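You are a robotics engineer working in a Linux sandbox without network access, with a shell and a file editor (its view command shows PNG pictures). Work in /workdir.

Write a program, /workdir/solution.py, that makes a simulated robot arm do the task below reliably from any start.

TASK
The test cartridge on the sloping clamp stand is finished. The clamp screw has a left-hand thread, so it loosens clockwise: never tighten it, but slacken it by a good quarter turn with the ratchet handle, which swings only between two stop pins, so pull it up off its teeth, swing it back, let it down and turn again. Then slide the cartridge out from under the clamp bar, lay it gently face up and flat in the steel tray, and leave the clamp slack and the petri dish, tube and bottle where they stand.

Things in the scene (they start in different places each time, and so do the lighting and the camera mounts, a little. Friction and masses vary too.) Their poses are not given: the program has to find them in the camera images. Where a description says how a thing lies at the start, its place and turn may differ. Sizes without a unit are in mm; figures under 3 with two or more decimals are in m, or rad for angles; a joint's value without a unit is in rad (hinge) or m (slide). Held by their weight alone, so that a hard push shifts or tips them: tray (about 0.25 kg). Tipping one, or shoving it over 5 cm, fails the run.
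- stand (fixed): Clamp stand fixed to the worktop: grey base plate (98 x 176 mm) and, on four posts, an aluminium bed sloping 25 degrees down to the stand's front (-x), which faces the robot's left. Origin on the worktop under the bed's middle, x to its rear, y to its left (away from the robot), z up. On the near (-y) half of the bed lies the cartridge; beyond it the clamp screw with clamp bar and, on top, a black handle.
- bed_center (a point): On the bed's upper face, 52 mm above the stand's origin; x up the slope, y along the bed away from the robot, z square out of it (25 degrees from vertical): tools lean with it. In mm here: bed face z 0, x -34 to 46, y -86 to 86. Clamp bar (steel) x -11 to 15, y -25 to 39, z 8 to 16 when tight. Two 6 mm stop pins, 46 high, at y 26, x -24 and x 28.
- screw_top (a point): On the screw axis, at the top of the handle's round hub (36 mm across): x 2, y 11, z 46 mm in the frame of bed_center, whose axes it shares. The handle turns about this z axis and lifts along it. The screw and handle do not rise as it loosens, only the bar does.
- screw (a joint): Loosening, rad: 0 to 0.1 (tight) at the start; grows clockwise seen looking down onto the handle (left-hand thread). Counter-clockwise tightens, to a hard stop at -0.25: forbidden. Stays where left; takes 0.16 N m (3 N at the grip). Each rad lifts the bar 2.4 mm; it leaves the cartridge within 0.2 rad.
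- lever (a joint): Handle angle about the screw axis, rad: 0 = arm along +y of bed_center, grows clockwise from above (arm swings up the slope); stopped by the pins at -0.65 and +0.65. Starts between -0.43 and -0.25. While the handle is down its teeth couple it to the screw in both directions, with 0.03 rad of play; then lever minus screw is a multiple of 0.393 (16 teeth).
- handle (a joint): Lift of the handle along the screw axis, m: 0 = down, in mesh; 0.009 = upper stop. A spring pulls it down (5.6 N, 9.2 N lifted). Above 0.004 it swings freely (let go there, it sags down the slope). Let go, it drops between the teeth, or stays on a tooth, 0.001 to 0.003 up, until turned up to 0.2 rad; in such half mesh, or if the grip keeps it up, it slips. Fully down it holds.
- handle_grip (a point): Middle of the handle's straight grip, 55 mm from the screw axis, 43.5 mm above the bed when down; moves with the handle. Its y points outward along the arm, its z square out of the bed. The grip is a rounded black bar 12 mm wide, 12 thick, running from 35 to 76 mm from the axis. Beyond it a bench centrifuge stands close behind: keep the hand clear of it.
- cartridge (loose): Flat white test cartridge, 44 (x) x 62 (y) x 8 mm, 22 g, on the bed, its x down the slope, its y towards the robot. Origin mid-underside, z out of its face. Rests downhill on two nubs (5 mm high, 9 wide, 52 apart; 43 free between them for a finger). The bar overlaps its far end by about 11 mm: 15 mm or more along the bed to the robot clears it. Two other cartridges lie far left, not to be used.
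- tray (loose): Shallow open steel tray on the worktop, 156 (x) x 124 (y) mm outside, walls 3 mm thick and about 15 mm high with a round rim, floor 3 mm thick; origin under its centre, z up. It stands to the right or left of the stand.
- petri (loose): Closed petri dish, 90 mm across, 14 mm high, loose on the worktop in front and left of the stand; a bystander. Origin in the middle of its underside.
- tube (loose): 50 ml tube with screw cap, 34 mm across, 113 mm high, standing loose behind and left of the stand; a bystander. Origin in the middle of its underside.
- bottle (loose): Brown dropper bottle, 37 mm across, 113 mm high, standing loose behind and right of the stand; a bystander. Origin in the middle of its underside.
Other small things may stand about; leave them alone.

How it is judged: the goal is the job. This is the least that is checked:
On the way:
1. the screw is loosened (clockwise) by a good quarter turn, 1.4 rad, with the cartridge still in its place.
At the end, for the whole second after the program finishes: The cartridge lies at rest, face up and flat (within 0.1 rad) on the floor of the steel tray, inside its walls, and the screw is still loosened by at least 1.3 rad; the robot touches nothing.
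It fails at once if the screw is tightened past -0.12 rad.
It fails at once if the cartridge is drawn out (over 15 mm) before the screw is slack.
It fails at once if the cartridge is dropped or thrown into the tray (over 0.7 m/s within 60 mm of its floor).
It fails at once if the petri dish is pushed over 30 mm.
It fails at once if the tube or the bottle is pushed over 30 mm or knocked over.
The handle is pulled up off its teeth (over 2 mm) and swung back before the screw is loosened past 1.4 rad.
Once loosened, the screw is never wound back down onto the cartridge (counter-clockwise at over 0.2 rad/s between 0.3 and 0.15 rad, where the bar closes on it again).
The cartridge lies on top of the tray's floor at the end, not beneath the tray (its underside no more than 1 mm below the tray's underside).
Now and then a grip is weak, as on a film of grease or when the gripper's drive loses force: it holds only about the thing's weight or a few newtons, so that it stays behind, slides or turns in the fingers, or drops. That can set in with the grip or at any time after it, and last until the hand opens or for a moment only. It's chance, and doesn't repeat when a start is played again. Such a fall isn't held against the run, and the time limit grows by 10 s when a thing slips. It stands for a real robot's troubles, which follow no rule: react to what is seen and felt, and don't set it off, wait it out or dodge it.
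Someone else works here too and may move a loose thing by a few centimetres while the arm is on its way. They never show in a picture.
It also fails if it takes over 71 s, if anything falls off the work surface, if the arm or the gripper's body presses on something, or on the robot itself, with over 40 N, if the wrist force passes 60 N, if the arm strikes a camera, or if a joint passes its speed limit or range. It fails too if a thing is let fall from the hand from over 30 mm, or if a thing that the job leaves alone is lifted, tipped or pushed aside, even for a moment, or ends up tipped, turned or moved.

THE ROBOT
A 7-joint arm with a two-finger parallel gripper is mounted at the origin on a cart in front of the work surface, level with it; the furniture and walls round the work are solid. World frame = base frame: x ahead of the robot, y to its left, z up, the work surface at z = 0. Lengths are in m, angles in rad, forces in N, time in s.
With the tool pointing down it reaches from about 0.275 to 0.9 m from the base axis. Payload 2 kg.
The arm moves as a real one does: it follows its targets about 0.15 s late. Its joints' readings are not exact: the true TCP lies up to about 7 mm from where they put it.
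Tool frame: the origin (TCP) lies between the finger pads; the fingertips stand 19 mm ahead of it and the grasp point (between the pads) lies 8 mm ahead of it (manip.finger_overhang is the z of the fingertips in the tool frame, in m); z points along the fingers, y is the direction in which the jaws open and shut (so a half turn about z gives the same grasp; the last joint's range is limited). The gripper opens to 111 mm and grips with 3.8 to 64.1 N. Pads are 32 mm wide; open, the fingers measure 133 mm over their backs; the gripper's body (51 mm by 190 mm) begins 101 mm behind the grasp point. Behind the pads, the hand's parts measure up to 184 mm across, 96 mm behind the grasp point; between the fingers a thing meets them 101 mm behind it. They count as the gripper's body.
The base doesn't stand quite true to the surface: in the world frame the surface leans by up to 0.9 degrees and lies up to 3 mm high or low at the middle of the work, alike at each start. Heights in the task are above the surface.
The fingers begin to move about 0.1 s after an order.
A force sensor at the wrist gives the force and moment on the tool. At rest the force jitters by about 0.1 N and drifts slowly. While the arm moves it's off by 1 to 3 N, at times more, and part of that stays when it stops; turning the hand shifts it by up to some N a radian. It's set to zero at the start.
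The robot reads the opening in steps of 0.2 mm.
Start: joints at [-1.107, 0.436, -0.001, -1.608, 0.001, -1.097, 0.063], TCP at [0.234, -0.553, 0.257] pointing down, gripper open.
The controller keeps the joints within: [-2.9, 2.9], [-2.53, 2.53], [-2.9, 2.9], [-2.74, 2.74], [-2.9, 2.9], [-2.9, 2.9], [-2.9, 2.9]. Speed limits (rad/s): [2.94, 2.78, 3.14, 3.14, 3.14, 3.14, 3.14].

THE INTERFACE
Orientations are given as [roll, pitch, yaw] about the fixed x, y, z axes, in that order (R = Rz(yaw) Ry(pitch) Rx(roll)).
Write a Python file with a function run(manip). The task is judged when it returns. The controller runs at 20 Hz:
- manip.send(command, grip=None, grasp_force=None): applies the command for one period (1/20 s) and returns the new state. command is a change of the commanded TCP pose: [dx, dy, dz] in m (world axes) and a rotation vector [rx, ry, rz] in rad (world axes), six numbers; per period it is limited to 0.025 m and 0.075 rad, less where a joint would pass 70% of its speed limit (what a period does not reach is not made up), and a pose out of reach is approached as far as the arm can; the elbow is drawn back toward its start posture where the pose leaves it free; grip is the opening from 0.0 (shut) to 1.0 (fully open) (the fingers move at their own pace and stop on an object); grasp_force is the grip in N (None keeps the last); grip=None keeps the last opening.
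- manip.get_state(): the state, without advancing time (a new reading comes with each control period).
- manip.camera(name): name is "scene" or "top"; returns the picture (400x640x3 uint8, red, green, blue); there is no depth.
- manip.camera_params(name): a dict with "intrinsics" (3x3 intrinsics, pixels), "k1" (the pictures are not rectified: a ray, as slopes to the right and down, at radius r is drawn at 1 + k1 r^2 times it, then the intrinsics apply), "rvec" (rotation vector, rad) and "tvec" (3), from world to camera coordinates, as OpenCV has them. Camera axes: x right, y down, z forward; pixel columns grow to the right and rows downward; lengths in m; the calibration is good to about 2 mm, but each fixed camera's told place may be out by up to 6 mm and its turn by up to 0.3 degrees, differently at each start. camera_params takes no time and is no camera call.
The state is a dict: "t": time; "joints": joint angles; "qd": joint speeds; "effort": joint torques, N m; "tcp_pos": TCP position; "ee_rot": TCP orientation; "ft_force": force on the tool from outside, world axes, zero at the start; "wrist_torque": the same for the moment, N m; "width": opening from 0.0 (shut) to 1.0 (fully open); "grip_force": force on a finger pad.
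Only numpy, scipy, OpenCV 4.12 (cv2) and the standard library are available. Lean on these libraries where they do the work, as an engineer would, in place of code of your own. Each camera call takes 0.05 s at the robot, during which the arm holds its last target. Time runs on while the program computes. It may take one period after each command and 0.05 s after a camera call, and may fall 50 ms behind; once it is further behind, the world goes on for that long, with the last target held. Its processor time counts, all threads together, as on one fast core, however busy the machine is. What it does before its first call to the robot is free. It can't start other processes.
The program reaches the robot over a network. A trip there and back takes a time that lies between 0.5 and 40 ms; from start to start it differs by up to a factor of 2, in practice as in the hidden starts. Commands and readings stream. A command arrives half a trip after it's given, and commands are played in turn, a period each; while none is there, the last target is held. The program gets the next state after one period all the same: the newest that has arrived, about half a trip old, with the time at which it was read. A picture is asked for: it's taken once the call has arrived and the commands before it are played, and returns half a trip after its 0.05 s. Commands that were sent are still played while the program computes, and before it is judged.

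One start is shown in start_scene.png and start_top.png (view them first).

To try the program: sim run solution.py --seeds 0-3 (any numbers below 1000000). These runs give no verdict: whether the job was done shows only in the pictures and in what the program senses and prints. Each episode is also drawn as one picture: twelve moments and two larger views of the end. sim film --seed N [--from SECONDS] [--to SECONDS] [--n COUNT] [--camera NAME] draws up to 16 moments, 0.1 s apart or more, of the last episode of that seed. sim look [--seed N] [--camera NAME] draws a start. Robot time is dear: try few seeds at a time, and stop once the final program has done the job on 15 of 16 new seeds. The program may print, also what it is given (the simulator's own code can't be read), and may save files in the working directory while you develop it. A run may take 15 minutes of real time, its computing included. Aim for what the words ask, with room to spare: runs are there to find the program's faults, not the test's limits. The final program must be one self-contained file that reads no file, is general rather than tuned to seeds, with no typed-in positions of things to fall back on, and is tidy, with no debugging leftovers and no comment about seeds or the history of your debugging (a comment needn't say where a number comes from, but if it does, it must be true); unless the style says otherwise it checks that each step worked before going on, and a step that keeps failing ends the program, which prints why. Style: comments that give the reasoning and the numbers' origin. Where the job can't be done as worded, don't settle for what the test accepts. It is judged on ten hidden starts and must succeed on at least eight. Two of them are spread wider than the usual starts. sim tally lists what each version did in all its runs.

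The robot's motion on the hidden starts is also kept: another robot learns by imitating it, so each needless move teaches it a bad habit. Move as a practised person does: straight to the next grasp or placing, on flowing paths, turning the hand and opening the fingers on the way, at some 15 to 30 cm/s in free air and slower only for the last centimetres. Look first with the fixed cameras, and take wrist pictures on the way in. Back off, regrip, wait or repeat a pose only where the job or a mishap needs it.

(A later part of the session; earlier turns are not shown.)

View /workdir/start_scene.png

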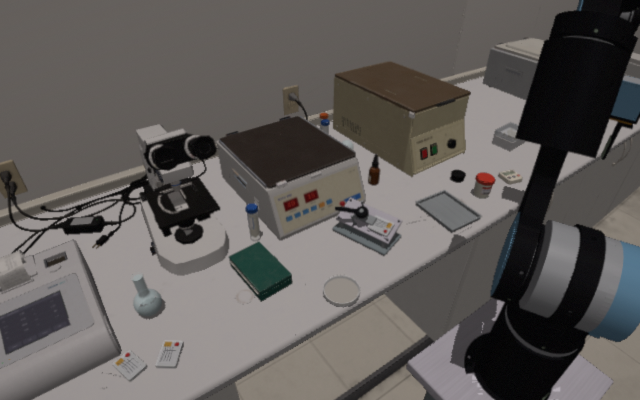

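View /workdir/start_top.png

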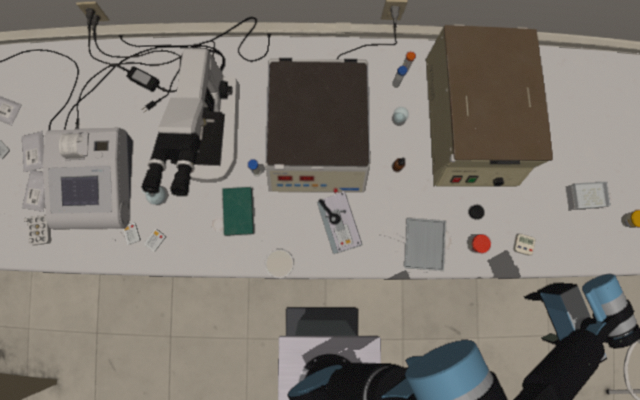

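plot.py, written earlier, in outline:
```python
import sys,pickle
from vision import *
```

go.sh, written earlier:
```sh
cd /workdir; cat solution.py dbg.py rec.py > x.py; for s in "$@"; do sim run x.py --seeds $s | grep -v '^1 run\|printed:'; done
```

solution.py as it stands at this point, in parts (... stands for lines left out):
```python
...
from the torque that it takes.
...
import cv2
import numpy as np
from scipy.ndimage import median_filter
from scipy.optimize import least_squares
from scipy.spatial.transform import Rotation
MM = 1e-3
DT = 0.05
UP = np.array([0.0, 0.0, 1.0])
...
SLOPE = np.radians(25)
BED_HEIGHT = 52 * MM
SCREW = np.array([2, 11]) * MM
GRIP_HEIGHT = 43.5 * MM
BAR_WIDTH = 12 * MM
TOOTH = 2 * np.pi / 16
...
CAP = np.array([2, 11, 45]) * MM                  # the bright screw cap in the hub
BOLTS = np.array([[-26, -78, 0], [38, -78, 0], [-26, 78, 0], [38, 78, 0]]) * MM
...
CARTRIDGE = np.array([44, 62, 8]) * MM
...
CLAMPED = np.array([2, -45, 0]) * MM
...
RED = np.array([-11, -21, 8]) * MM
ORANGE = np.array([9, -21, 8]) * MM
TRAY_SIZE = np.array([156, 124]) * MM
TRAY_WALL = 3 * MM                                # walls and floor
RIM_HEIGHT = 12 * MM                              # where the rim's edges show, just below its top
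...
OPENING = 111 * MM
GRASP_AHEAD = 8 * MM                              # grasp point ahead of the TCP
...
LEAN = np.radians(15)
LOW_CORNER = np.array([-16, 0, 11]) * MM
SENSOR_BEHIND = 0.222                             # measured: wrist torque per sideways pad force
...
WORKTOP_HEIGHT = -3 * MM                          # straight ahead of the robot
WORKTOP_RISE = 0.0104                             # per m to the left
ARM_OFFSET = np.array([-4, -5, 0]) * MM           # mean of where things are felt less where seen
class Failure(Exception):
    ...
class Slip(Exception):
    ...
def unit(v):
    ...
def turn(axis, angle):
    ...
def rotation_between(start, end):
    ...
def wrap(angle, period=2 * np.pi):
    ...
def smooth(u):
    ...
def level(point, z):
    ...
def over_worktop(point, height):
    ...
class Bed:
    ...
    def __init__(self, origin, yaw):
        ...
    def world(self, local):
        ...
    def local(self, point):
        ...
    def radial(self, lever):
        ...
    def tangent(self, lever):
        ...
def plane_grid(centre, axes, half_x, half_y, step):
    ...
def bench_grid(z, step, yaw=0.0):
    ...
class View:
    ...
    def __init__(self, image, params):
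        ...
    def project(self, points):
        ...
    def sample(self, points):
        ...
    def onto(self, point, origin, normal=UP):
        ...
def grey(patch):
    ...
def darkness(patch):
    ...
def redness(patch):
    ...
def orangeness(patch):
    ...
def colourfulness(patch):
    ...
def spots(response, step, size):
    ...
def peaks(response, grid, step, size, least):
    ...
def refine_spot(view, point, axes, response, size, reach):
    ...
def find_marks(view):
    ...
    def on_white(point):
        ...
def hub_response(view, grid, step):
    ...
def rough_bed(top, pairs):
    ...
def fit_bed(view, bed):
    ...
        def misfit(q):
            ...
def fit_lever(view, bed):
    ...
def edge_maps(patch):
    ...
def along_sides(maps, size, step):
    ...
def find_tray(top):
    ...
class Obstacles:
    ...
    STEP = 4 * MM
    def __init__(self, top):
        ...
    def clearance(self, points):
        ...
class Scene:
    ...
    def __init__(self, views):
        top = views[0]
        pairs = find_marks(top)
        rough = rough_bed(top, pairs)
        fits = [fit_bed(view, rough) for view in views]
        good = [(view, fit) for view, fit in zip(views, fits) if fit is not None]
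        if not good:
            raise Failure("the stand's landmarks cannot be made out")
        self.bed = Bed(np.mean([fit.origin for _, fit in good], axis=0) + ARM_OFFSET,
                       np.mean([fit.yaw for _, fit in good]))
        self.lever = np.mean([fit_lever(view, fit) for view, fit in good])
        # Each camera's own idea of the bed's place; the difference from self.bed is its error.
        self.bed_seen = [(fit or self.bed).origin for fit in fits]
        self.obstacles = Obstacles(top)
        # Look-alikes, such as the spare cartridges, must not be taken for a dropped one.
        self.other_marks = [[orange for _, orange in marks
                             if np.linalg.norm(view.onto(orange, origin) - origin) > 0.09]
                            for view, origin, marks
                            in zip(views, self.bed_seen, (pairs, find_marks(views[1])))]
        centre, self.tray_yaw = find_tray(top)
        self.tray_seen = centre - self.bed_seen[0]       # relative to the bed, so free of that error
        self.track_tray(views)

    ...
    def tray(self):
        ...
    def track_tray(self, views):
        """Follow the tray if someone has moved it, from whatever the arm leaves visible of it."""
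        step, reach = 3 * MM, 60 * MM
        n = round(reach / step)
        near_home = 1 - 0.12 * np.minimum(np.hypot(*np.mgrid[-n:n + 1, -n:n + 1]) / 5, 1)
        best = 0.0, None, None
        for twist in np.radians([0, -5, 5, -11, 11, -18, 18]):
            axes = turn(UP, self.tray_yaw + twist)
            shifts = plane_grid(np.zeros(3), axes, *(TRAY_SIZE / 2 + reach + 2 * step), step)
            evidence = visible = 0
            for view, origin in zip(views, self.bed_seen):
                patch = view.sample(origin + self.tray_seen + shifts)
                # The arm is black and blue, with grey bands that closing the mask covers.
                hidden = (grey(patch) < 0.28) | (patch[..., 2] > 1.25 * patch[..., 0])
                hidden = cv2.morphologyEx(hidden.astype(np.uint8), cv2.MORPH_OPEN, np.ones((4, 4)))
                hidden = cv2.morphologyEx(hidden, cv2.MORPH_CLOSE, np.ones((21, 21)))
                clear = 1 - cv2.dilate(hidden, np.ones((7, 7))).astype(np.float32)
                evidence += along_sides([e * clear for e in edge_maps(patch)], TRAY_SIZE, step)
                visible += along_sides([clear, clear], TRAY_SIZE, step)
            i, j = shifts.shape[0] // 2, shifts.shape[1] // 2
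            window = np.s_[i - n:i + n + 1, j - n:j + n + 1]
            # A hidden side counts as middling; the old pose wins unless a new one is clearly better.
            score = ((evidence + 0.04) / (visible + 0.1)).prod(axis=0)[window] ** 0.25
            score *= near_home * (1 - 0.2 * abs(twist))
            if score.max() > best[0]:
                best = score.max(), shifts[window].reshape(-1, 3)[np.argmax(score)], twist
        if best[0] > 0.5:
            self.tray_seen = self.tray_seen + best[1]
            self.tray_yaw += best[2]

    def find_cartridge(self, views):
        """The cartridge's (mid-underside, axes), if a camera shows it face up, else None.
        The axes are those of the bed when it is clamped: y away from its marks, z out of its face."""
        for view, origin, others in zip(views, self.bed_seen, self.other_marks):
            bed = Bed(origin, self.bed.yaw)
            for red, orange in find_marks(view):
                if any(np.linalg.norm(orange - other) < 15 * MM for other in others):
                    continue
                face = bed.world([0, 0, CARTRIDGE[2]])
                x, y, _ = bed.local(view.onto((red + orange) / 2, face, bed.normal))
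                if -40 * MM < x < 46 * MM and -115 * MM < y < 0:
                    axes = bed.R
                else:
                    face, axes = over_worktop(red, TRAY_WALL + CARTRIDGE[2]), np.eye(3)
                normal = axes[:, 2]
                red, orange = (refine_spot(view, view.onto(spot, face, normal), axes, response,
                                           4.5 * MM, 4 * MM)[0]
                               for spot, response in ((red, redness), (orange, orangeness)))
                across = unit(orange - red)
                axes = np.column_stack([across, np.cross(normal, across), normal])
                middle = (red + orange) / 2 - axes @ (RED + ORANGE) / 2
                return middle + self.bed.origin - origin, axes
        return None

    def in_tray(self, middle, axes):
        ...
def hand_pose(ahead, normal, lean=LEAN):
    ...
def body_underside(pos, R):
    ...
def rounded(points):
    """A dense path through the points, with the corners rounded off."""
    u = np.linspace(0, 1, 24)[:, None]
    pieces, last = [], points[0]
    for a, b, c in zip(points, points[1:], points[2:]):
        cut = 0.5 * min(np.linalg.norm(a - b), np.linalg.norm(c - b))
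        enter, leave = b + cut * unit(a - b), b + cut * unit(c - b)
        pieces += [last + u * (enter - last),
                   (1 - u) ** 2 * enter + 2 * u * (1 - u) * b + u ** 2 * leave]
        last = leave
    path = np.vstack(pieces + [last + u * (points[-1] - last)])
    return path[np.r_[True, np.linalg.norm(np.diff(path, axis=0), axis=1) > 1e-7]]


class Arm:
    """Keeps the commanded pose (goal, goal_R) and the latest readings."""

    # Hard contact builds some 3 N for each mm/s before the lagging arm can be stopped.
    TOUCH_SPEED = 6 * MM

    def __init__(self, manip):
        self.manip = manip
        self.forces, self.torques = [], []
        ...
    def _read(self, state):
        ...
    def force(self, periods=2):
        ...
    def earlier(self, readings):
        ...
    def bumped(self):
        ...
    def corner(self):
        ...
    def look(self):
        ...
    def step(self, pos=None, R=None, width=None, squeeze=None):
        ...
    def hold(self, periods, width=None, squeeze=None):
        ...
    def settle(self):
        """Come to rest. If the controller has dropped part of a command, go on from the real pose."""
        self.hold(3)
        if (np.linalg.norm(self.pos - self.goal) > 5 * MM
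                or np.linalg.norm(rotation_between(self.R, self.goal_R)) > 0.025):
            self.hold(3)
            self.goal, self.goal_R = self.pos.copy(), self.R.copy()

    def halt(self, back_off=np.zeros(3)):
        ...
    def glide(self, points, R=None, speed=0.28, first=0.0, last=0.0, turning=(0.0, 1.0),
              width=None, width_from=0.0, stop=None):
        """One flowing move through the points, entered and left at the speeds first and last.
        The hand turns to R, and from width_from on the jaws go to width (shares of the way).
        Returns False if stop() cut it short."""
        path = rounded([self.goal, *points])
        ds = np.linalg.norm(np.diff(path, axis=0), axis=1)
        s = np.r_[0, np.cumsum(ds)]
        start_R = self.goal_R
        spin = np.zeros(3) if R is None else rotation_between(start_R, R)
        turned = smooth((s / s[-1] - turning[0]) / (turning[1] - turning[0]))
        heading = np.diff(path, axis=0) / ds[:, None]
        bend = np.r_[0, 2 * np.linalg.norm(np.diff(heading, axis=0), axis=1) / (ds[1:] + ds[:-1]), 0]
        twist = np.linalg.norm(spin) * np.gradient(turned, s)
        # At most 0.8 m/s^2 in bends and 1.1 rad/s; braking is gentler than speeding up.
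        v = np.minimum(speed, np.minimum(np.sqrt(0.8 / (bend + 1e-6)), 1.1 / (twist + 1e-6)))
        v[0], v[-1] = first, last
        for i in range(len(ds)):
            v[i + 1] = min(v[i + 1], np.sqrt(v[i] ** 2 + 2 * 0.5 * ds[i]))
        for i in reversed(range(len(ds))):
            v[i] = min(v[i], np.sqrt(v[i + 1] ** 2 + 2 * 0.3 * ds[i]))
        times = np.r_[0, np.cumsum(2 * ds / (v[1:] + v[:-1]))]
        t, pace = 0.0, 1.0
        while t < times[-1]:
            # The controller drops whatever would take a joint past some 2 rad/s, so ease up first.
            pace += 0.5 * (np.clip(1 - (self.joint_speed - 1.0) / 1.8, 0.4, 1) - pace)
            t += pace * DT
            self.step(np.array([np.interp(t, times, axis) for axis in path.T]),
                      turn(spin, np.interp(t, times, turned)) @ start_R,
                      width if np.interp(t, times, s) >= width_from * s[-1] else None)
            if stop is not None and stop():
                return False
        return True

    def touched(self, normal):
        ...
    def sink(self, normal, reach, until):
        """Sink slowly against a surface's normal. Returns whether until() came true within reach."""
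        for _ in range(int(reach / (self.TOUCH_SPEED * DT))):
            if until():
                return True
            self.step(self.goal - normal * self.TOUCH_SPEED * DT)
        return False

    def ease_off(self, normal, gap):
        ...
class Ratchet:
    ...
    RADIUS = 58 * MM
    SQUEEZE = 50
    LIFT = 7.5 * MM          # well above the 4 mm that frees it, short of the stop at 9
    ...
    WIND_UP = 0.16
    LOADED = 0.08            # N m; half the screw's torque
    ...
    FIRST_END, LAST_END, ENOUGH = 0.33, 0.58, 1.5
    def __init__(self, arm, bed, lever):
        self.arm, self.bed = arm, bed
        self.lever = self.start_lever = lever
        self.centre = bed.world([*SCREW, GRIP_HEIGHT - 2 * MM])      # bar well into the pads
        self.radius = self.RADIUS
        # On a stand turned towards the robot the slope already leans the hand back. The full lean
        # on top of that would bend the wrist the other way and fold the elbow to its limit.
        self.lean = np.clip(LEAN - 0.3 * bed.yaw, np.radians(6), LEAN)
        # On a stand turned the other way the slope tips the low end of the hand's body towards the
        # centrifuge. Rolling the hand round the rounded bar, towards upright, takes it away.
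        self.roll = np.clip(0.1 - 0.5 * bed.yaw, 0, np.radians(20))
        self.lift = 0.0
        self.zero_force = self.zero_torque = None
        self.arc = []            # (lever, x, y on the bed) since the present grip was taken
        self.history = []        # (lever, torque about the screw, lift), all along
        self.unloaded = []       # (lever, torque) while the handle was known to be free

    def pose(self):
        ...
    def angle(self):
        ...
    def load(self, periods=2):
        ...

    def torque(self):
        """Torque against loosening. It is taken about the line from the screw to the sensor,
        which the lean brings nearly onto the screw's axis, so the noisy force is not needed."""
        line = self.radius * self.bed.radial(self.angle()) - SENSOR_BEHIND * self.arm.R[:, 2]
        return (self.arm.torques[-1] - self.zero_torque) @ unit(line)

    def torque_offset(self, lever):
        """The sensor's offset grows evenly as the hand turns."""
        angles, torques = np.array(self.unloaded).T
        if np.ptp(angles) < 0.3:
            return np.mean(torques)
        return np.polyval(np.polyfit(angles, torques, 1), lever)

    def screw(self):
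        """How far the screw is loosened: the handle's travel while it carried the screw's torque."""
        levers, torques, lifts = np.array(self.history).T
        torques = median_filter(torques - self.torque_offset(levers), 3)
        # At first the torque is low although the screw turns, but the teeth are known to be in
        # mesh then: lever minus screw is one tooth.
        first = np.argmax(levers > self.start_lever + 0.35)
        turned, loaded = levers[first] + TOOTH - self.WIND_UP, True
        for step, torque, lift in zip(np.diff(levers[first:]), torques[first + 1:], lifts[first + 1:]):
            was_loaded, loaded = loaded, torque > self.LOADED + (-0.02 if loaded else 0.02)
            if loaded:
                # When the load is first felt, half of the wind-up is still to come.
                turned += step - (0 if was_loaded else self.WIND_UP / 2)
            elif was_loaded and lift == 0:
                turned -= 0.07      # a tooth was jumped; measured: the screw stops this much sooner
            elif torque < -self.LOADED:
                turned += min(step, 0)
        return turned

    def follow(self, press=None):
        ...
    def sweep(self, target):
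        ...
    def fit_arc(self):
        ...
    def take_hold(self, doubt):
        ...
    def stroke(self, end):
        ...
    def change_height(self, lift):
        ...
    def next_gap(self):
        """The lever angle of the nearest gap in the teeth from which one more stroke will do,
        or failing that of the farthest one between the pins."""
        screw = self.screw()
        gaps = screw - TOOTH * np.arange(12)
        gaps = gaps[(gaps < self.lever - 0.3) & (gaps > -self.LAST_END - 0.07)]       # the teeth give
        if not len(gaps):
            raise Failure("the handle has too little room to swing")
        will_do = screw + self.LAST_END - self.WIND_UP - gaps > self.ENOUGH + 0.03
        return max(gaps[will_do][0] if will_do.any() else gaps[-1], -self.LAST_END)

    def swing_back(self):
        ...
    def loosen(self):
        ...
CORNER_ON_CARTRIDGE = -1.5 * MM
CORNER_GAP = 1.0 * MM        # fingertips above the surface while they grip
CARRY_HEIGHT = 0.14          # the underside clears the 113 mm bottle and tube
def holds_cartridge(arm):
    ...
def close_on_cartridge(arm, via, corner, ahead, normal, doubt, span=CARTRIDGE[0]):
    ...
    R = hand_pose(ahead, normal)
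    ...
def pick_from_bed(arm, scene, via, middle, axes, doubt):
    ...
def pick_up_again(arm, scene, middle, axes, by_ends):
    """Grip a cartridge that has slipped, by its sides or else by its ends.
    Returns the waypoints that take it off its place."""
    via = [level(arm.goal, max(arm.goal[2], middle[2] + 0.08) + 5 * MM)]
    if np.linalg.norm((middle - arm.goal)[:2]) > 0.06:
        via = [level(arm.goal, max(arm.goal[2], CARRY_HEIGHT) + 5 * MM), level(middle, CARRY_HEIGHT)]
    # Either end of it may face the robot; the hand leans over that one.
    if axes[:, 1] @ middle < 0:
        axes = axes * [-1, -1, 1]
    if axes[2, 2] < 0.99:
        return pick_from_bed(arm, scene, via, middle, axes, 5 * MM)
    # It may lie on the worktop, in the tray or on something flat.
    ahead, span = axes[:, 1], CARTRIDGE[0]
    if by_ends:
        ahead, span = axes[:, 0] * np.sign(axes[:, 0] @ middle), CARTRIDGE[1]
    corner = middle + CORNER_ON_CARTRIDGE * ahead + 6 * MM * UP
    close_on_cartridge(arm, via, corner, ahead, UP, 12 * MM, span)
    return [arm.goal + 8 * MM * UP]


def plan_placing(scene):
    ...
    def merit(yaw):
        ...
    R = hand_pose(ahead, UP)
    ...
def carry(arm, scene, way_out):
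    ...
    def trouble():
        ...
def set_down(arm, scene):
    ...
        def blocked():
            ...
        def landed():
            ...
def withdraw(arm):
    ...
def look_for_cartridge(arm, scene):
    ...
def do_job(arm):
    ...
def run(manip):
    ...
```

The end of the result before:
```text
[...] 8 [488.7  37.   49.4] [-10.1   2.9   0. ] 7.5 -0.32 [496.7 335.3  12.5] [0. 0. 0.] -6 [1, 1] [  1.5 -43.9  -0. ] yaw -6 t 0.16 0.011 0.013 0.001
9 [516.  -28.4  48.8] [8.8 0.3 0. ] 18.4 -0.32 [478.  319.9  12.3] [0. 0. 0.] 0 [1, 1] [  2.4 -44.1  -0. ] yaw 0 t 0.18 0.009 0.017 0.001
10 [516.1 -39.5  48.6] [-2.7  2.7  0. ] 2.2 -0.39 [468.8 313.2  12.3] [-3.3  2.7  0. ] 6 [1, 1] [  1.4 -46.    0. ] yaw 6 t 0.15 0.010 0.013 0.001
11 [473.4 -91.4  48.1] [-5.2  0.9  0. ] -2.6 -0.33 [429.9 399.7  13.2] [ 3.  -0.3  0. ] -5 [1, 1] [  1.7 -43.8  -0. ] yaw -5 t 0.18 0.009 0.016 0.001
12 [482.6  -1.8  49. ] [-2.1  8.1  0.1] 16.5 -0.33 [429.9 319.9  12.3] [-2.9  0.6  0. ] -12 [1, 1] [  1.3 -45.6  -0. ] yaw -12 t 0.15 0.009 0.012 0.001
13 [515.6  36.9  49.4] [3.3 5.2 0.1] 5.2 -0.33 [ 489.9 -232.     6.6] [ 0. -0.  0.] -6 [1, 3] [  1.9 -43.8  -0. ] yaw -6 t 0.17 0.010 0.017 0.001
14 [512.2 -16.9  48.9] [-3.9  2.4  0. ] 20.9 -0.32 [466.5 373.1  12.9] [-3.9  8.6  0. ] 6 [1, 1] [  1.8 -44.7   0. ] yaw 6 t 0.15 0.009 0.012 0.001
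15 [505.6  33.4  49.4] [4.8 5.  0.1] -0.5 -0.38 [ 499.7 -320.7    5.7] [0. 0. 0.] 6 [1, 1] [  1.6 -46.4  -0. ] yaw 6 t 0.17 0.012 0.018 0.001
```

```bash
cd /workdir && python3 - <<'E'
s=open('solution.py').read()
old=s[s.index('        """Torque against loosening.'):s.index('    def torque_offset')]
new='''        """Torque against loosening. It is taken about the line from the screw to the sensor,
        which the lean brings nearly onto the screw's axis, so the noisy side force is not needed."""
        lever = self.angle()
        line = unit(self.radius * self.bed.radial(lever) - SENSOR_BEHIND * self.arm.R[:, 2])
        # Roll tilts that line, and it then catches the moment of the force along the screw too.
        # Measured with the handle lifted, that force acts on an arm of 40 mm.
        leak = 40 * MM * self.load(1)[1] * (line @ self.bed.tangent(lever))
        return (self.arm.torques[-1] - self.zero_torque) @ line - leak

'''
s=s.replace(old,new).replace("np.clip(0.1 - 0.5 * bed.yaw, 0, np.radians(20))","np.clip(0.1 - 0.5 * bed.yaw, 0, np.radians(16))")
open('solution.py','w').write(s)
E
python3 mock.py | cut -c1-80; sh go.sh 7
```

```text
(0.46, -0.1, -35) q4 -2.13 q5 -0.31 qd 0.9 eye 172 cf  60 cam 291 | q4 -2.16 q5 
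(0.46, -0.1, -20) q4 -2.22 q5 -0.30 qd 0.8 eye 203 cf  63 cam 248 | q4 -2.25 q5 
(0.46, -0.1, -10) q4 -2.28 q5 -0.45 qd 0.8 eye 201 cf  65 cam 234 | q4 -2.32 q5 
(0.46, -0.1, 0) q4 -2.35 q5 -0.62 qd 0.9 eye 194 cf  68 cam 231 | q4 -2.38 q5 -0
(0.46, 0, -35) q4 -2.07 q5 -0.32 qd 0.9 eye 117 cf  60 cam 246 | q4 -2.10 q5 -0.
(0.46, 0, -20) q4 -2.17 q5 -0.34 qd 0.9 eye 148 cf  63 cam 203 | q4 -2.20 q5 -0.
(0.46, 0, -10) q4 -2.24 q5 -0.48 qd 0.8 eye 145 cf  65 cam 181 | q4 -2.27 q5 -0.
(0.46, 0, 0) q4 -2.30 q5 -0.67 qd 0.9 eye 144 cf  68 cam 164 | q4 -2.33 q5 -0.15
(0.46, 0.085, -35) q4 -2.06 q5 -0.33 qd 0.9 eye  64 cf  60 cam 217 | q4 -2.00 q5
(0.46, 0.085, -20) q4 -2.10 q5 -0.36 qd 0.9 eye  99 cf  63 cam 180 | q4 -2.11 q5
(0.46, 0.085, -10) q4 -2.17 q5 -0.49 qd 0.9 eye  96 cf  65 cam 168 | q4 -2.19 q5
(0.46, 0.085, 0) q4 -2.26 q5 -0.65 qd 0.9 eye 112 cf  68 cam 141 | q4 -2.26 q5 -
(0.52, -0.1, -35) q4 -2.00 q5 -0.36 qd 0.9 eye 143 cf   4 cam 334 | q4 -2.05 q5 
(0.52, -0.1, -20) q4 -2.09 q5 -0.28 qd 0.8 eye 171 cf   7 cam 293 | q4 -2.13 q5 
(0.52, -0.1, -10) q4 -2.16 q5 -0.40 qd 0.8 eye 181 cf   9 cam 277 | q4 -2.19 q5 
(0.52, -0.1, 0) q4 -2.22 q5 -0.53 qd 0.8 eye 173 cf  13 cam 270 | q4 -2.25 q5 -0
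(0.52, 0, -35) q4 -1.94 q5 -0.35 qd 0.9 eye  71 cf   4 cam 289 | q4 -1.99 q5 -0.
(0.52, 0, -20) q4 -2.04 q5 -0.34 qd 0.9 eye 111 cf   7 cam 246 | q4 -2.08 q5 -0.
(0.52, 0, -10) q4 -2.12 q5 -0.43 qd 0.8 eye 109 cf   9 cam 225 | q4 -2.15 q5 -0.
(0.52, 0, 0) q4 -2.18 q5 -0.57 qd 0.8 eye 106 cf  13 cam 207 | q4 -2.21 q5 -0.23
(0.52, 0.085, -35) q4 -1.97 q5 -0.34 qd 0.9 eye  20 cf   4 cam 259 | q4 -1.94 q5
(0.52, 0.085, -20) q4 -2.01 q5 -0.36 qd 0.9 eye  62 cf   7 cam 222 | q4 -2.00 q5
(0.52, 0.085, -10) q4 -2.09 q5 -0.44 qd 0.9 eye  58 cf   9 cam 207 | q4 -2.08 q5
(0.52, 0.085, 0) q4 -2.18 q5 -0.57 qd 0.8 eye  66 cf  13 cam 184 | q4 -2.15 q5 -
seed 7: ran (23.29 s, 0.24 s of it while the program computed)
  peaks (forces smoothed over 0.04 s; joint_speed as a share of its limit): {'wrist_N': 11.74, 'joint_speed': 0.54}
     0.31 track_tray [ 496.5 -285.4    6. ] -6
     0.31 __init__ bed [481.3 -40.1  48.6] yaw -24.4 lever -0.34 top-scene [ 7.9 -1.3 -0. ]
     5.16 take_hold lever -0.29 centre [ 0.7 10.5 41.5]
     6.41 stroke lever 0.33 screw 0.55 endM 0.14 arc [-0.7  0.5] r 58.1
     6.96 next_gap -0.58 screw 0.56
    11.81 stroke lever 0.58 screw 1.58 endM 0.13 arc [-0.7 -0.2] r 58.7
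    screw loosened to about 1.58 rad
    14.51 sink True corner [438.1 -23.3  50.1]
    14.91 close_on_cartridge height 0.0 at [437.7 -23.   50.9]
    15.03 track_tray [ 496.5 -285.4    6. ] -6
    18.21 track_tray [ 487.8 -281.5    6. ] -6
    20.11 sink True corner [ 478.7 -285.5   -4. ]
    20.16 ease_off vs planned [ 0.4 -0.7 -2.1]
    21.93 track_tray [ 487.8 -281.5    6. ] -6
    21.93 in_tray True [ 1.8 -3.6  0.5]
    done: the clamp is slack and the cartridge lies in the tray
    log 21
seed 7 drawn, picture: /workdir/pics/film_40_7.png
```

```bash
cd /workdir && cat > hp.py <<'E'
import sys,pickle
from plot import *
ser=[]
for n in map(int,sys.argv[1:]):
    log,pics,N=pickle.load(open('data/run_%03d.pkl'%n,'rb'))
    h=np.array(N['hist']);u=np.array(N['unl']);off=np.polyval(np.polyfit(*u.T,1),h[:,0])
    y=np.full((4,140),np.nan);k=min(140,len(h));y[0,:k]=(h[:,1]-off)[:k];y[1,:k]=h[:k,0]/3;y[2]=.08;y[3,:k]=h[:k,2]*10
    ser.append(('log %d torque(b) lever/3(g) lift'%n,np.nan_to_num(y)))
plot(np.arange(140)*.05,ser,W=1200,H=200)
E
python3 hp.py 21
```

View /workdir/z.png

View /workdir/pics/film_40_7.png

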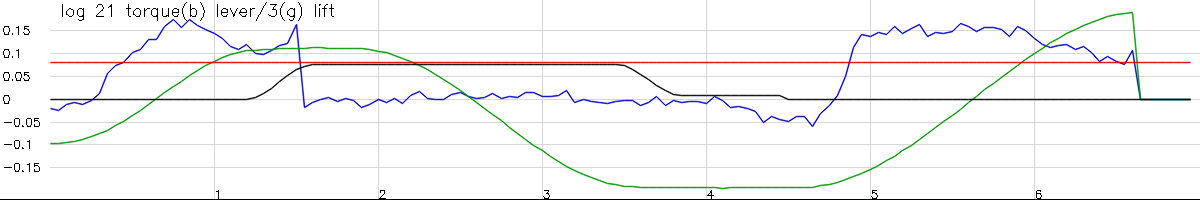

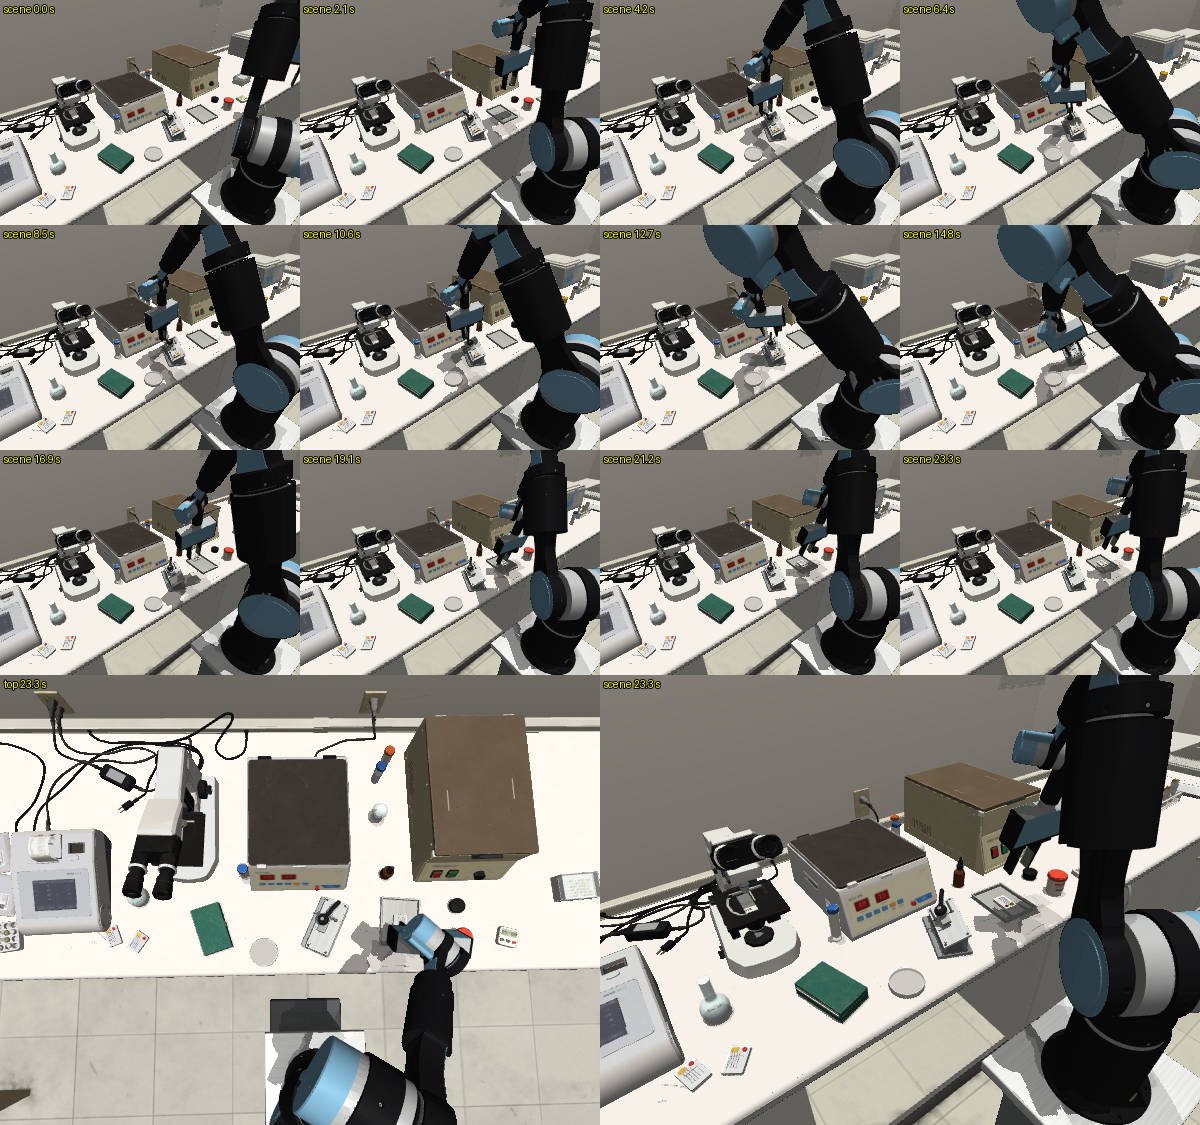

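```bash
cd /workdir && python3 - <<'E'
s=open('solution.py').read()
old=s[s.index('        # Roll tilts that line'):s.index('        return (self.arm.torques[-1] - self.zero_torque) @ line')]
new='''        # Roll tilts that line, and it then catches the moment of the spring's pull too, which
        # was measured to act on an arm of 40 mm.
        leak = 40 * MM * min(self.load(1)[1], 0) * (line @ self.bed.tangent(lever))
'''
s=s.replace(old,new)
s=s.replace('''        """Torque against loosening. It is taken about the line from the screw to the sensor,
        which the lean brings nearly onto the screw's axis, so the noisy side force is not needed."""''','''        """Torque against loosening. It is taken about the line from the screw to the sensor, which
        the lean brings nearly onto the screw's axis, so the noisy side force is not needed."""''')
s=s.replace("# Hard contact builds some 3 N for each mm/s before the lagging arm can be stopped.","# Measured: hard contact builds 2 to 4 N for each mm/s before the lagging arm can be stopped.")
open('solution.py','w').write(s)
E
awk 'length>100{print FILENAME": "FNR": "length}' solution.py; python3 -m pyflakes solution.py 2>&1 | head; python3 - <<'E'
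import re,ast
s=open('/workdir/solution.py').read()
t=ast.parse(s)
names=set()
for n in ast.walk(t):
    if isinstance(n,(ast.FunctionDef,ast.ClassDef)): names.add(n.name)
    if isinstance(n,ast.Name) and isinstance(n.ctx,ast.Store): names.add(n.id)
    if isinstance(n,ast.Attribute) and isinstance(n.ctx,ast.Store): names.add(n.attr)
print([n for n in names if len(re.findall(r'\b%s\b'%n,s))<2])
E
```

```text
solution.py: 397: 101
solution.py: 426: 101
solution.py: 437: 102
solution.py: 549: 102
solution.py: 574: 101
solution.py: 600: 101
solution.py: 680: 101
solution.py: 687: 103
solution.py: 800: 102
solution.py: 921: 101
[]
```

```bash
cd /workdir && python3 - <<'E'
s=open('solution.py').read()
def r(a,b):
    global s
    assert s.count(a)==1,a
    s=s.replace(a,b)
r("self.tray_seen = centre - self.bed_seen[0]       # relative","self.tray_seen = centre - self.bed_seen[0]    # relative")
r("# A hidden side counts as middling; the old pose wins unless a new one is clearly better.","# A hidden side counts as middling; the old pose wins unless another is clearly better.")
r('''The axes are those of the bed when it is clamped: y away from its marks, z out of its face."""''','''Its axes are the bed's when it is clamped: y away from its marks, z out of its face."""''')
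r("If the controller has dropped part of a command, go on from the real pose.","If the controller dropped part of a command, go on from the real pose.")
r('''        bend = np.r_[0, 2 * np.linalg.norm(np.diff(heading, axis=0), axis=1) / (ds[1:] + ds[:-1]), 0]
''','''        kink = np.linalg.norm(np.diff(heading, axis=0), axis=1)
        bend = np.r_[0, 2 * kink / (ds[1:] + ds[:-1]), 0]
''')
r("Sink slowly against a surface's normal. Returns whether until() came true within reach.","Sink slowly towards a surface. Returns whether until() came true within reach.")
r("How far the screw is loosened: the handle's travel while it carried the screw's torque.","How far the screw is loosened: the handle's travel while it carried the torque.")
r('''        for step, torque, lift in zip(np.diff(levers[first:]), torques[first + 1:], lifts[first + 1:]):
''','''        steps = np.diff(levers[first:])
        for step, torque, lift in zip(steps, torques[first + 1:], lifts[first + 1:]):
''')
r("(gaps > -self.LAST_END - 0.07)]       # the teeth give","(gaps > -self.LAST_END - 0.07)]    # the teeth give")
r('''        via = [level(arm.goal, max(arm.goal[2], CARRY_HEIGHT) + 5 * MM), level(middle, CARRY_HEIGHT)]
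''','''        via = [level(arm.goal, max(arm.goal[2], CARRY_HEIGHT) + 5 * MM),
               level(middle, CARRY_HEIGHT)]
''')
open('solution.py','w').write(s)
E
awk 'length>100' solution.py; sim run solution.py --seeds 100-103
```

```text
seed 100: ran (27.95 s, 0.24 s of it while the program computed)
  peaks (forces smoothed over 0.04 s; joint_speed as a share of its limit): {'wrist_N': 12.68, 'joint_speed': 0.25}
  printed:
    screw loosened to about 1.60 rad
    the cartridge slipped out: looking for it
    done: the clamp is slack and the cartridge lies in the tray
seed 101: ran (23.82 s, 0.16 s of it while the program computed)
  peaks (forces smoothed over 0.04 s; joint_speed as a share of its limit): {'wrist_N': 14.58, 'joint_speed': 0.61}
  printed:
    screw loosened to about 1.61 rad
    done: the clamp is slack and the cartridge lies in the tray
seed 102: ran (24.23 s, 0.18 s of it while the program computed)
  peaks (forces smoothed over 0.04 s; joint_speed as a share of its limit): {'wrist_N': 10.32, 'joint_speed': 0.29}; upsets: ['tray was moved 26 mm at 18.1 s']
  printed:
    screw loosened to about 1.61 rad
    done: the clamp is slack and the cartridge lies in the tray
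seed 103: ran (23.82 s, 0.17 s of it while the program computed)
  peaks (forces smoothed over 0.04 s; joint_speed as a share of its limit): {'wrist_N': 9.64, 'joint_speed': 0.54}; upsets: ['tray was moved 18 mm at 2.3 s']
  printed:
    screw loosened to about 1.60 rad
    done: the clamp is slack and the cartridge lies in the tray
seed 100 drawn, picture: /workdir/pics/film_44_100.png
seed 101 drawn, picture: /workdir/pics/film_44_101.png
seed 102 drawn, picture: /workdir/pics/film_44_102.png
seed 103 drawn, picture: /workdir/pics/film_44_103.png
4 run
```

View /workdir/pics/film_44_100.png

```bash
cd /workdir && sim film --seed 100 --from 14 --to 22 --n 16; sim tally | tail -3
```

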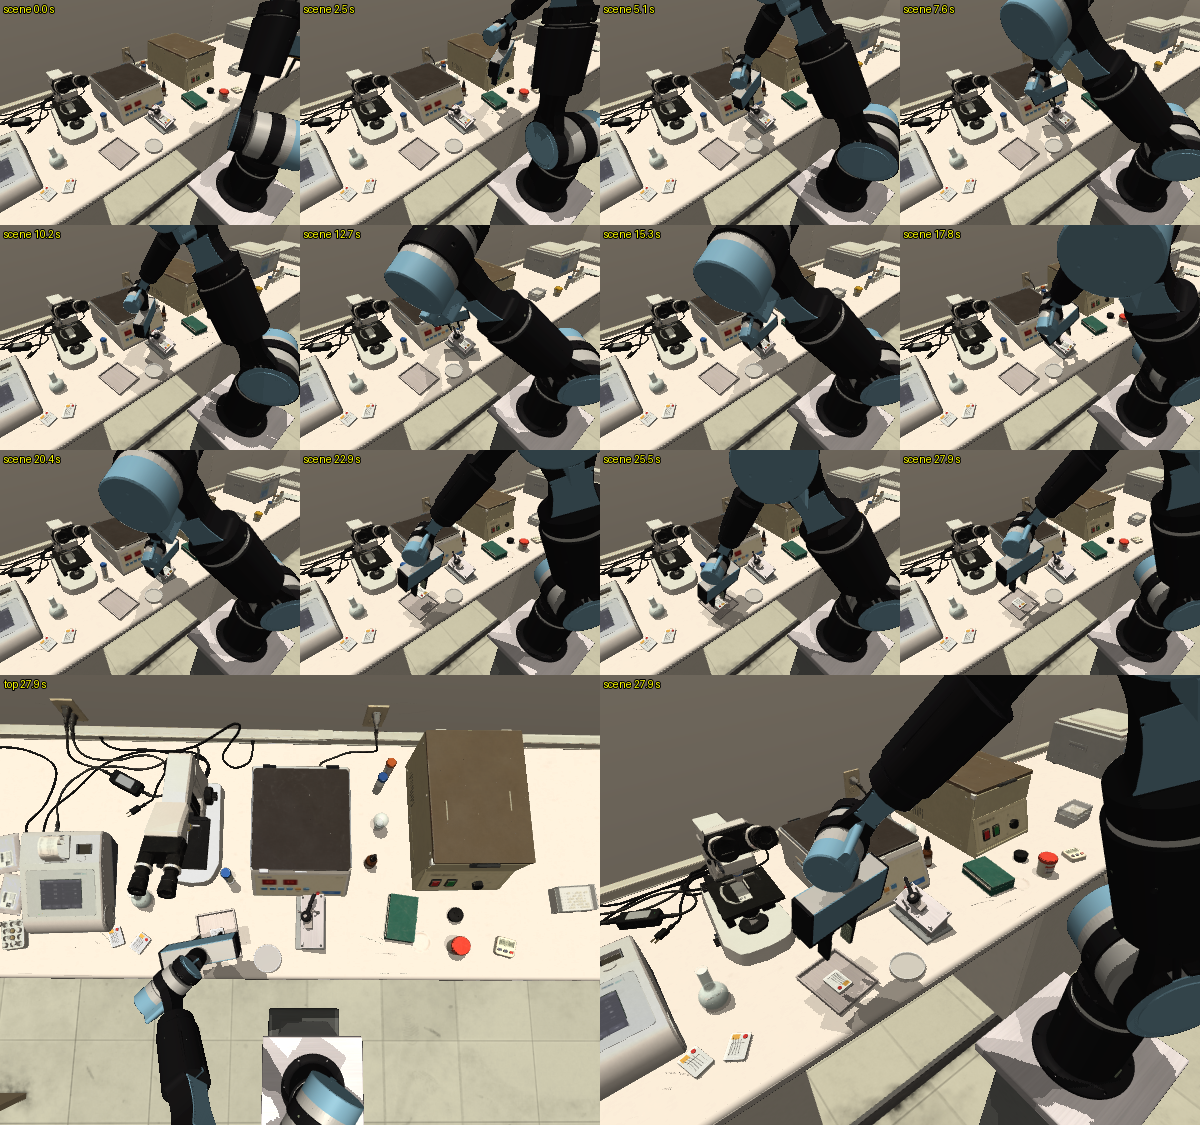

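```text
picture: /workdir/pics/part_1_100.png
version 14, x.py: 1 runs, on seeds 7; peak wrist force 12 N, highest fall 0 mm, largest shift of a thing to be left alone 0 mm
version 15, x.py: 1 runs, on seeds 7; peak wrist force 12 N, highest fall 0 mm, largest shift of a thing to be left alone 0 mm
version 16, solution.py as it stands: 4 runs, on seeds 100-103; peak wrist force 15 N, highest fall 1 mm, largest shift of a thing to be left alone 0 mm
```

```bash
cd /workdir && sh go.sh 100
```

View /workdir/pics/part_1_100.png

```text
seed 100: ran (22.79 s, 0.22 s of it while the program computed)
  peaks (forces smoothed over 0.04 s; joint_speed as a share of its limit): {'wrist_N': 17.29, 'joint_speed': 0.25}
     0.28 track_tray [465.5 303.8  12.1] 11
     0.28 __init__ bed [514.1  -1.9  49. ] yaw -0.4 lever -0.34 top-scene [-8.3 -0.2 -0. ]
     5.53 take_hold lever -0.29 centre [-5.9  8.2 41.5]
     6.78 stroke lever 0.33 screw 0.55 endM 0.18 arc [-8.  -1.3] r 56.6
     7.33 next_gap -0.58 screw 0.56
    12.13 stroke lever 0.58 screw 1.60 endM 0.18 arc [-8.  -2.1] r 57.4
    screw loosened to about 1.60 rad
    14.78 sink True corner [465.7   3.8  50.6]
    15.18 close_on_cartridge height -0.1 at [465.8   4.4  51.4]
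    15.31 track_tray [465.5 303.8  12.1] 11
    18.38 track_tray [465.5 303.8  12.1] 11
    19.68 sink True corner [463.  307.6   7.1]
    19.73 ease_off vs planned [0.9 0.3 2.9]
    21.49 track_tray [465.5 303.8  12.1] 11
    21.49 in_tray True [-2.6 -1.9  0.2]
    done: the clamp is slack and the cartridge lies in the tray
    log 22
seed 100 drawn, picture: /workdir/pics/film_45_100.png
```

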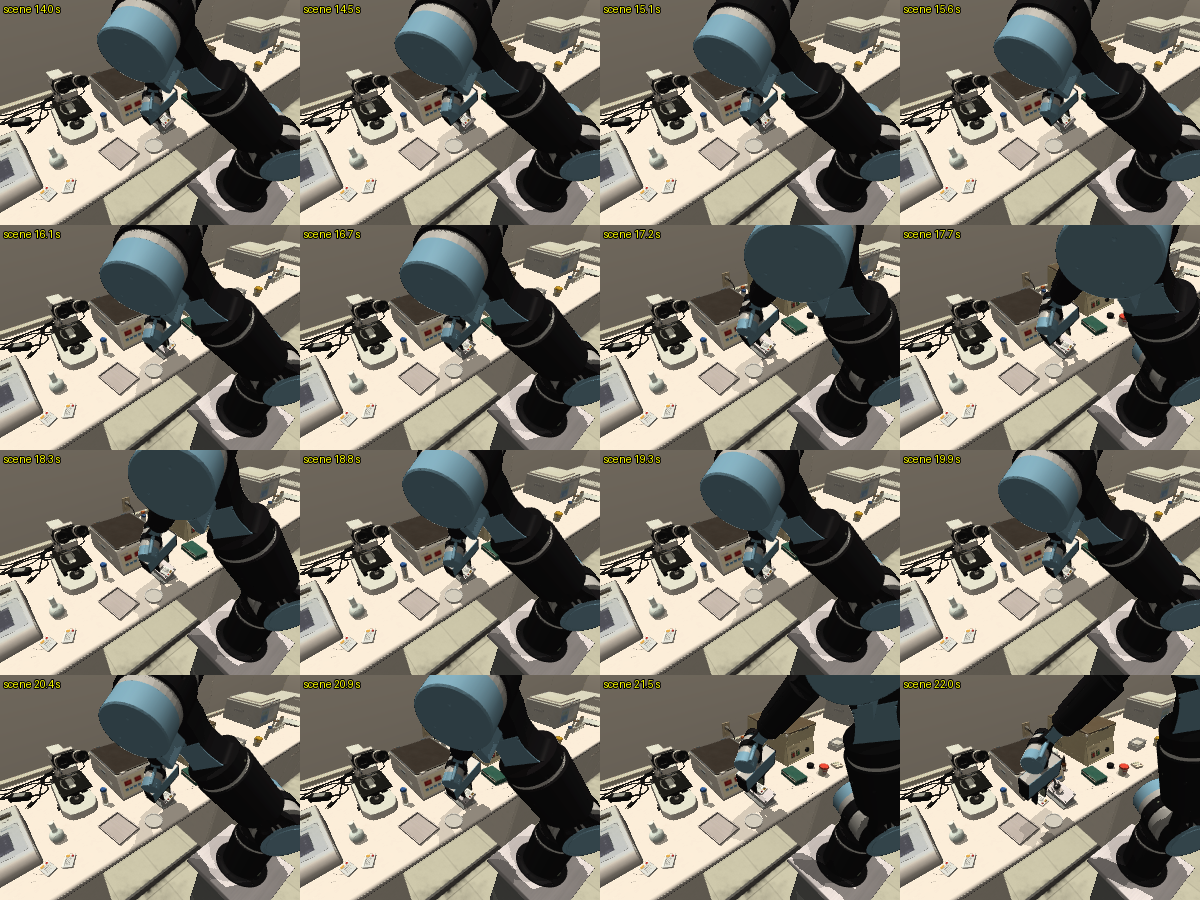

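```bash
cd /workdir && sim run solution.py --seeds 104-109
```

```text
seed 104: ran (23.76 s, 0.16 s of it while the program computed)
  peaks (forces smoothed over 0.04 s; joint_speed as a share of its limit): {'wrist_N': 13.25, 'joint_speed': 0.5}
  printed:
    screw loosened to about 1.58 rad
    done: the clamp is slack and the cartridge lies in the tray
seed 105: ran (23.98 s, 0.18 s of it while the program computed)
  peaks (forces smoothed over 0.04 s; joint_speed as a share of its limit): {'wrist_N': 9.76, 'joint_speed': 0.26}; upsets: ['tray was moved 29 mm at 17.9 s']
  printed:
    screw loosened to about 1.62 rad
    done: the clamp is slack and the cartridge lies in the tray
seed 106: ran (23.53 s, 0.19 s of it while the program computed)
  peaks (forces smoothed over 0.04 s; joint_speed as a share of its limit): {'wrist_N': 13.75, 'joint_speed': 0.66}
  printed:
    screw loosened to about 1.60 rad
    done: the clamp is slack and the cartridge lies in the tray
seed 107: ran (24.0 s, 0.17 s of it while the program computed)
  peaks (forces smoothed over 0.04 s; joint_speed as a share of its limit): {'wrist_N': 15.11, 'joint_speed': 0.54}
  printed:
    screw loosened to about 1.60 rad
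    done: the clamp is slack and the cartridge lies in the tray
seed 108: ran (24.02 s, 0.18 s of it while the program computed)
  peaks (forces smoothed over 0.04 s; joint_speed as a share of its limit): {'wrist_N': 14.67, 'joint_speed': 0.53}; upsets: ['tray was moved 27 mm at 1.6 s']
  printed:
    screw loosened to about 1.60 rad
    done: the clamp is slack and the cartridge lies in the tray
seed 109: ran (24.68 s, 0.17 s of it while the program computed)
  peaks (forces smoothed over 0.04 s; joint_speed as a share of its limit): {'wrist_N': 11.61, 'joint_speed': 0.65}
  printed:
    screw loosened to about 1.60 rad
    done: the clamp is slack and the cartridge lies in the tray
seed 104 drawn, picture: /workdir/pics/film_51_104.png
seed 105 drawn, picture: /workdir/pics/film_51_105.png
seed 106 drawn, picture: /workdir/pics/film_51_106.png
seed 107 drawn, picture: /workdir/pics/film_51_107.png
seed 108 drawn, picture: /workdir/pics/film_51_108.png
seed 109 drawn, picture: /workdir/pics/film_51_109.png
6 run
```

```bash
cd /workdir && sim run solution.py --seeds 110-115; sim tally | tail -3
```

```text
seed 110: ran (24.13 s, 0.17 s of it while the program computed)
  peaks (forces smoothed over 0.04 s; joint_speed as a share of its limit): {'wrist_N': 12.12, 'joint_speed': 0.53}
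  printed:
    screw loosened to about 1.58 rad
    done: the clamp is slack and the cartridge lies in the tray
seed 111: ran (24.17 s, 0.21 s of it while the program computed)
  peaks (forces smoothed over 0.04 s; joint_speed as a share of its limit): {'wrist_N': 15.46, 'joint_speed': 0.54}
  printed:
    screw loosened to about 1.60 rad
    done: the clamp is slack and the cartridge lies in the tray
seed 112: ran (23.99 s, 0.18 s of it while the program computed)
  peaks (forces smoothed over 0.04 s; joint_speed as a share of its limit): {'wrist_N': 12.68, 'joint_speed': 0.52}
  printed:
    screw loosened to about 1.60 rad
    done: the clamp is slack and the cartridge lies in the tray
seed 113: ran (23.27 s, 0.21 s of it while the program computed)
  peaks (forces smoothed over 0.04 s; joint_speed as a share of its limit): {'wrist_N': 14.62, 'joint_speed': 0.6}
  printed:
    screw loosened to about 1.61 rad
    done: the clamp is slack and the cartridge lies in the tray
seed 114: ran (23.69 s, 0.16 s of it while the program computed)
  peaks (forces smoothed over 0.04 s; joint_speed as a share of its limit): {'wrist_N': 19.6, 'joint_speed': 0.53}
  printed:
    screw loosened to about 1.60 rad
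    done: the clamp is slack and the cartridge lies in the tray
seed 115: ran (23.77 s, 0.17 s of it while the program computed)
  peaks (forces smoothed over 0.04 s; joint_speed as a share of its limit): {'wrist_N': 15.65, 'joint_speed': 0.51}
  printed:
    screw loosened to about 1.60 rad
    done: the clamp is slack and the cartridge lies in the tray
seed 110 drawn, picture: /workdir/pics/film_57_110.png
seed 111 drawn, picture: /workdir/pics/film_57_111.png
seed 112 drawn, picture: /workdir/pics/film_57_112.png
seed 113 drawn, picture: /workdir/pics/film_57_113.png
seed 114 drawn, picture: /workdir/pics/film_57_114.png
seed 115 drawn, picture: /workdir/pics/film_57_115.png
6 run
version 15, x.py: 1 runs, on seeds 7; peak wrist force 12 N, highest fall 0 mm, largest shift of a thing to be left alone 0 mm
version 16, solution.py as it stands: 16 runs, on seeds 100-115; peak wrist force 20 N, highest fall 1 mm, largest shift of a thing to be left alone 0 mm
version 17, x.py: 1 runs, on seeds 100; peak wrist force 17 N, highest fall 0 mm, largest shift of a thing to be left alone 0 mm
```

```bash
cd /workdir && python3 - <<'E'
import cv2,glob,numpy as np
T=[]
for s in range(100,116):
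    f=[x for x in glob.glob('pics/film_*_%d.png'%s) if '_45_' not in x][0]
    im=cv2.imread(f)[675:,600:][160:420,130:580].copy()
    cv2.putText(im,str(s),(4,18),0,.6,(0,0,255),2);T.append(im)
cv2.imwrite('z.png',np.vstack([np.hstack(T[i:i+4]) for i in range(0,16,4)]))
E
grep -n -i 'seed\|debug\|open(\|import ' solution.py
```

View /workdir/z.png

```text
10:import cv2
11:import numpy as np
12:from scipy.ndimage import median_filter
13:from scipy.optimize import least_squares
14:from scipy.spatial.transform import Rotation
```

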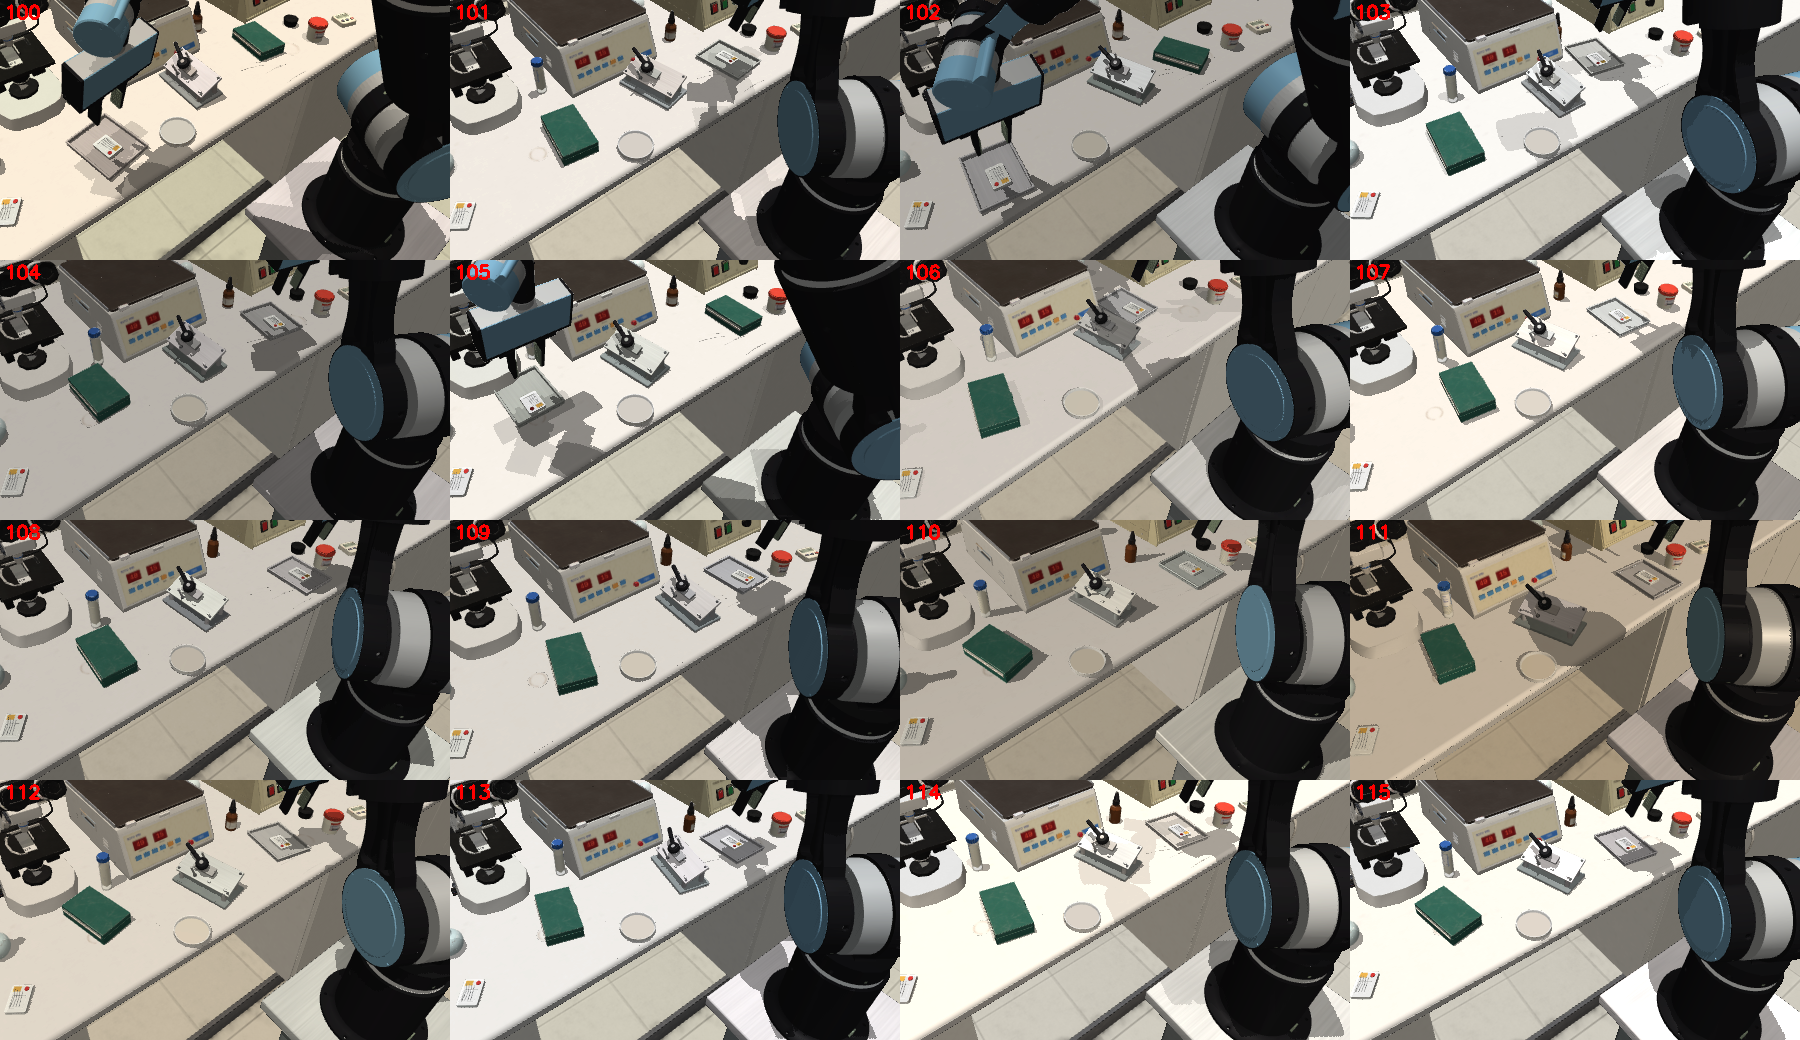

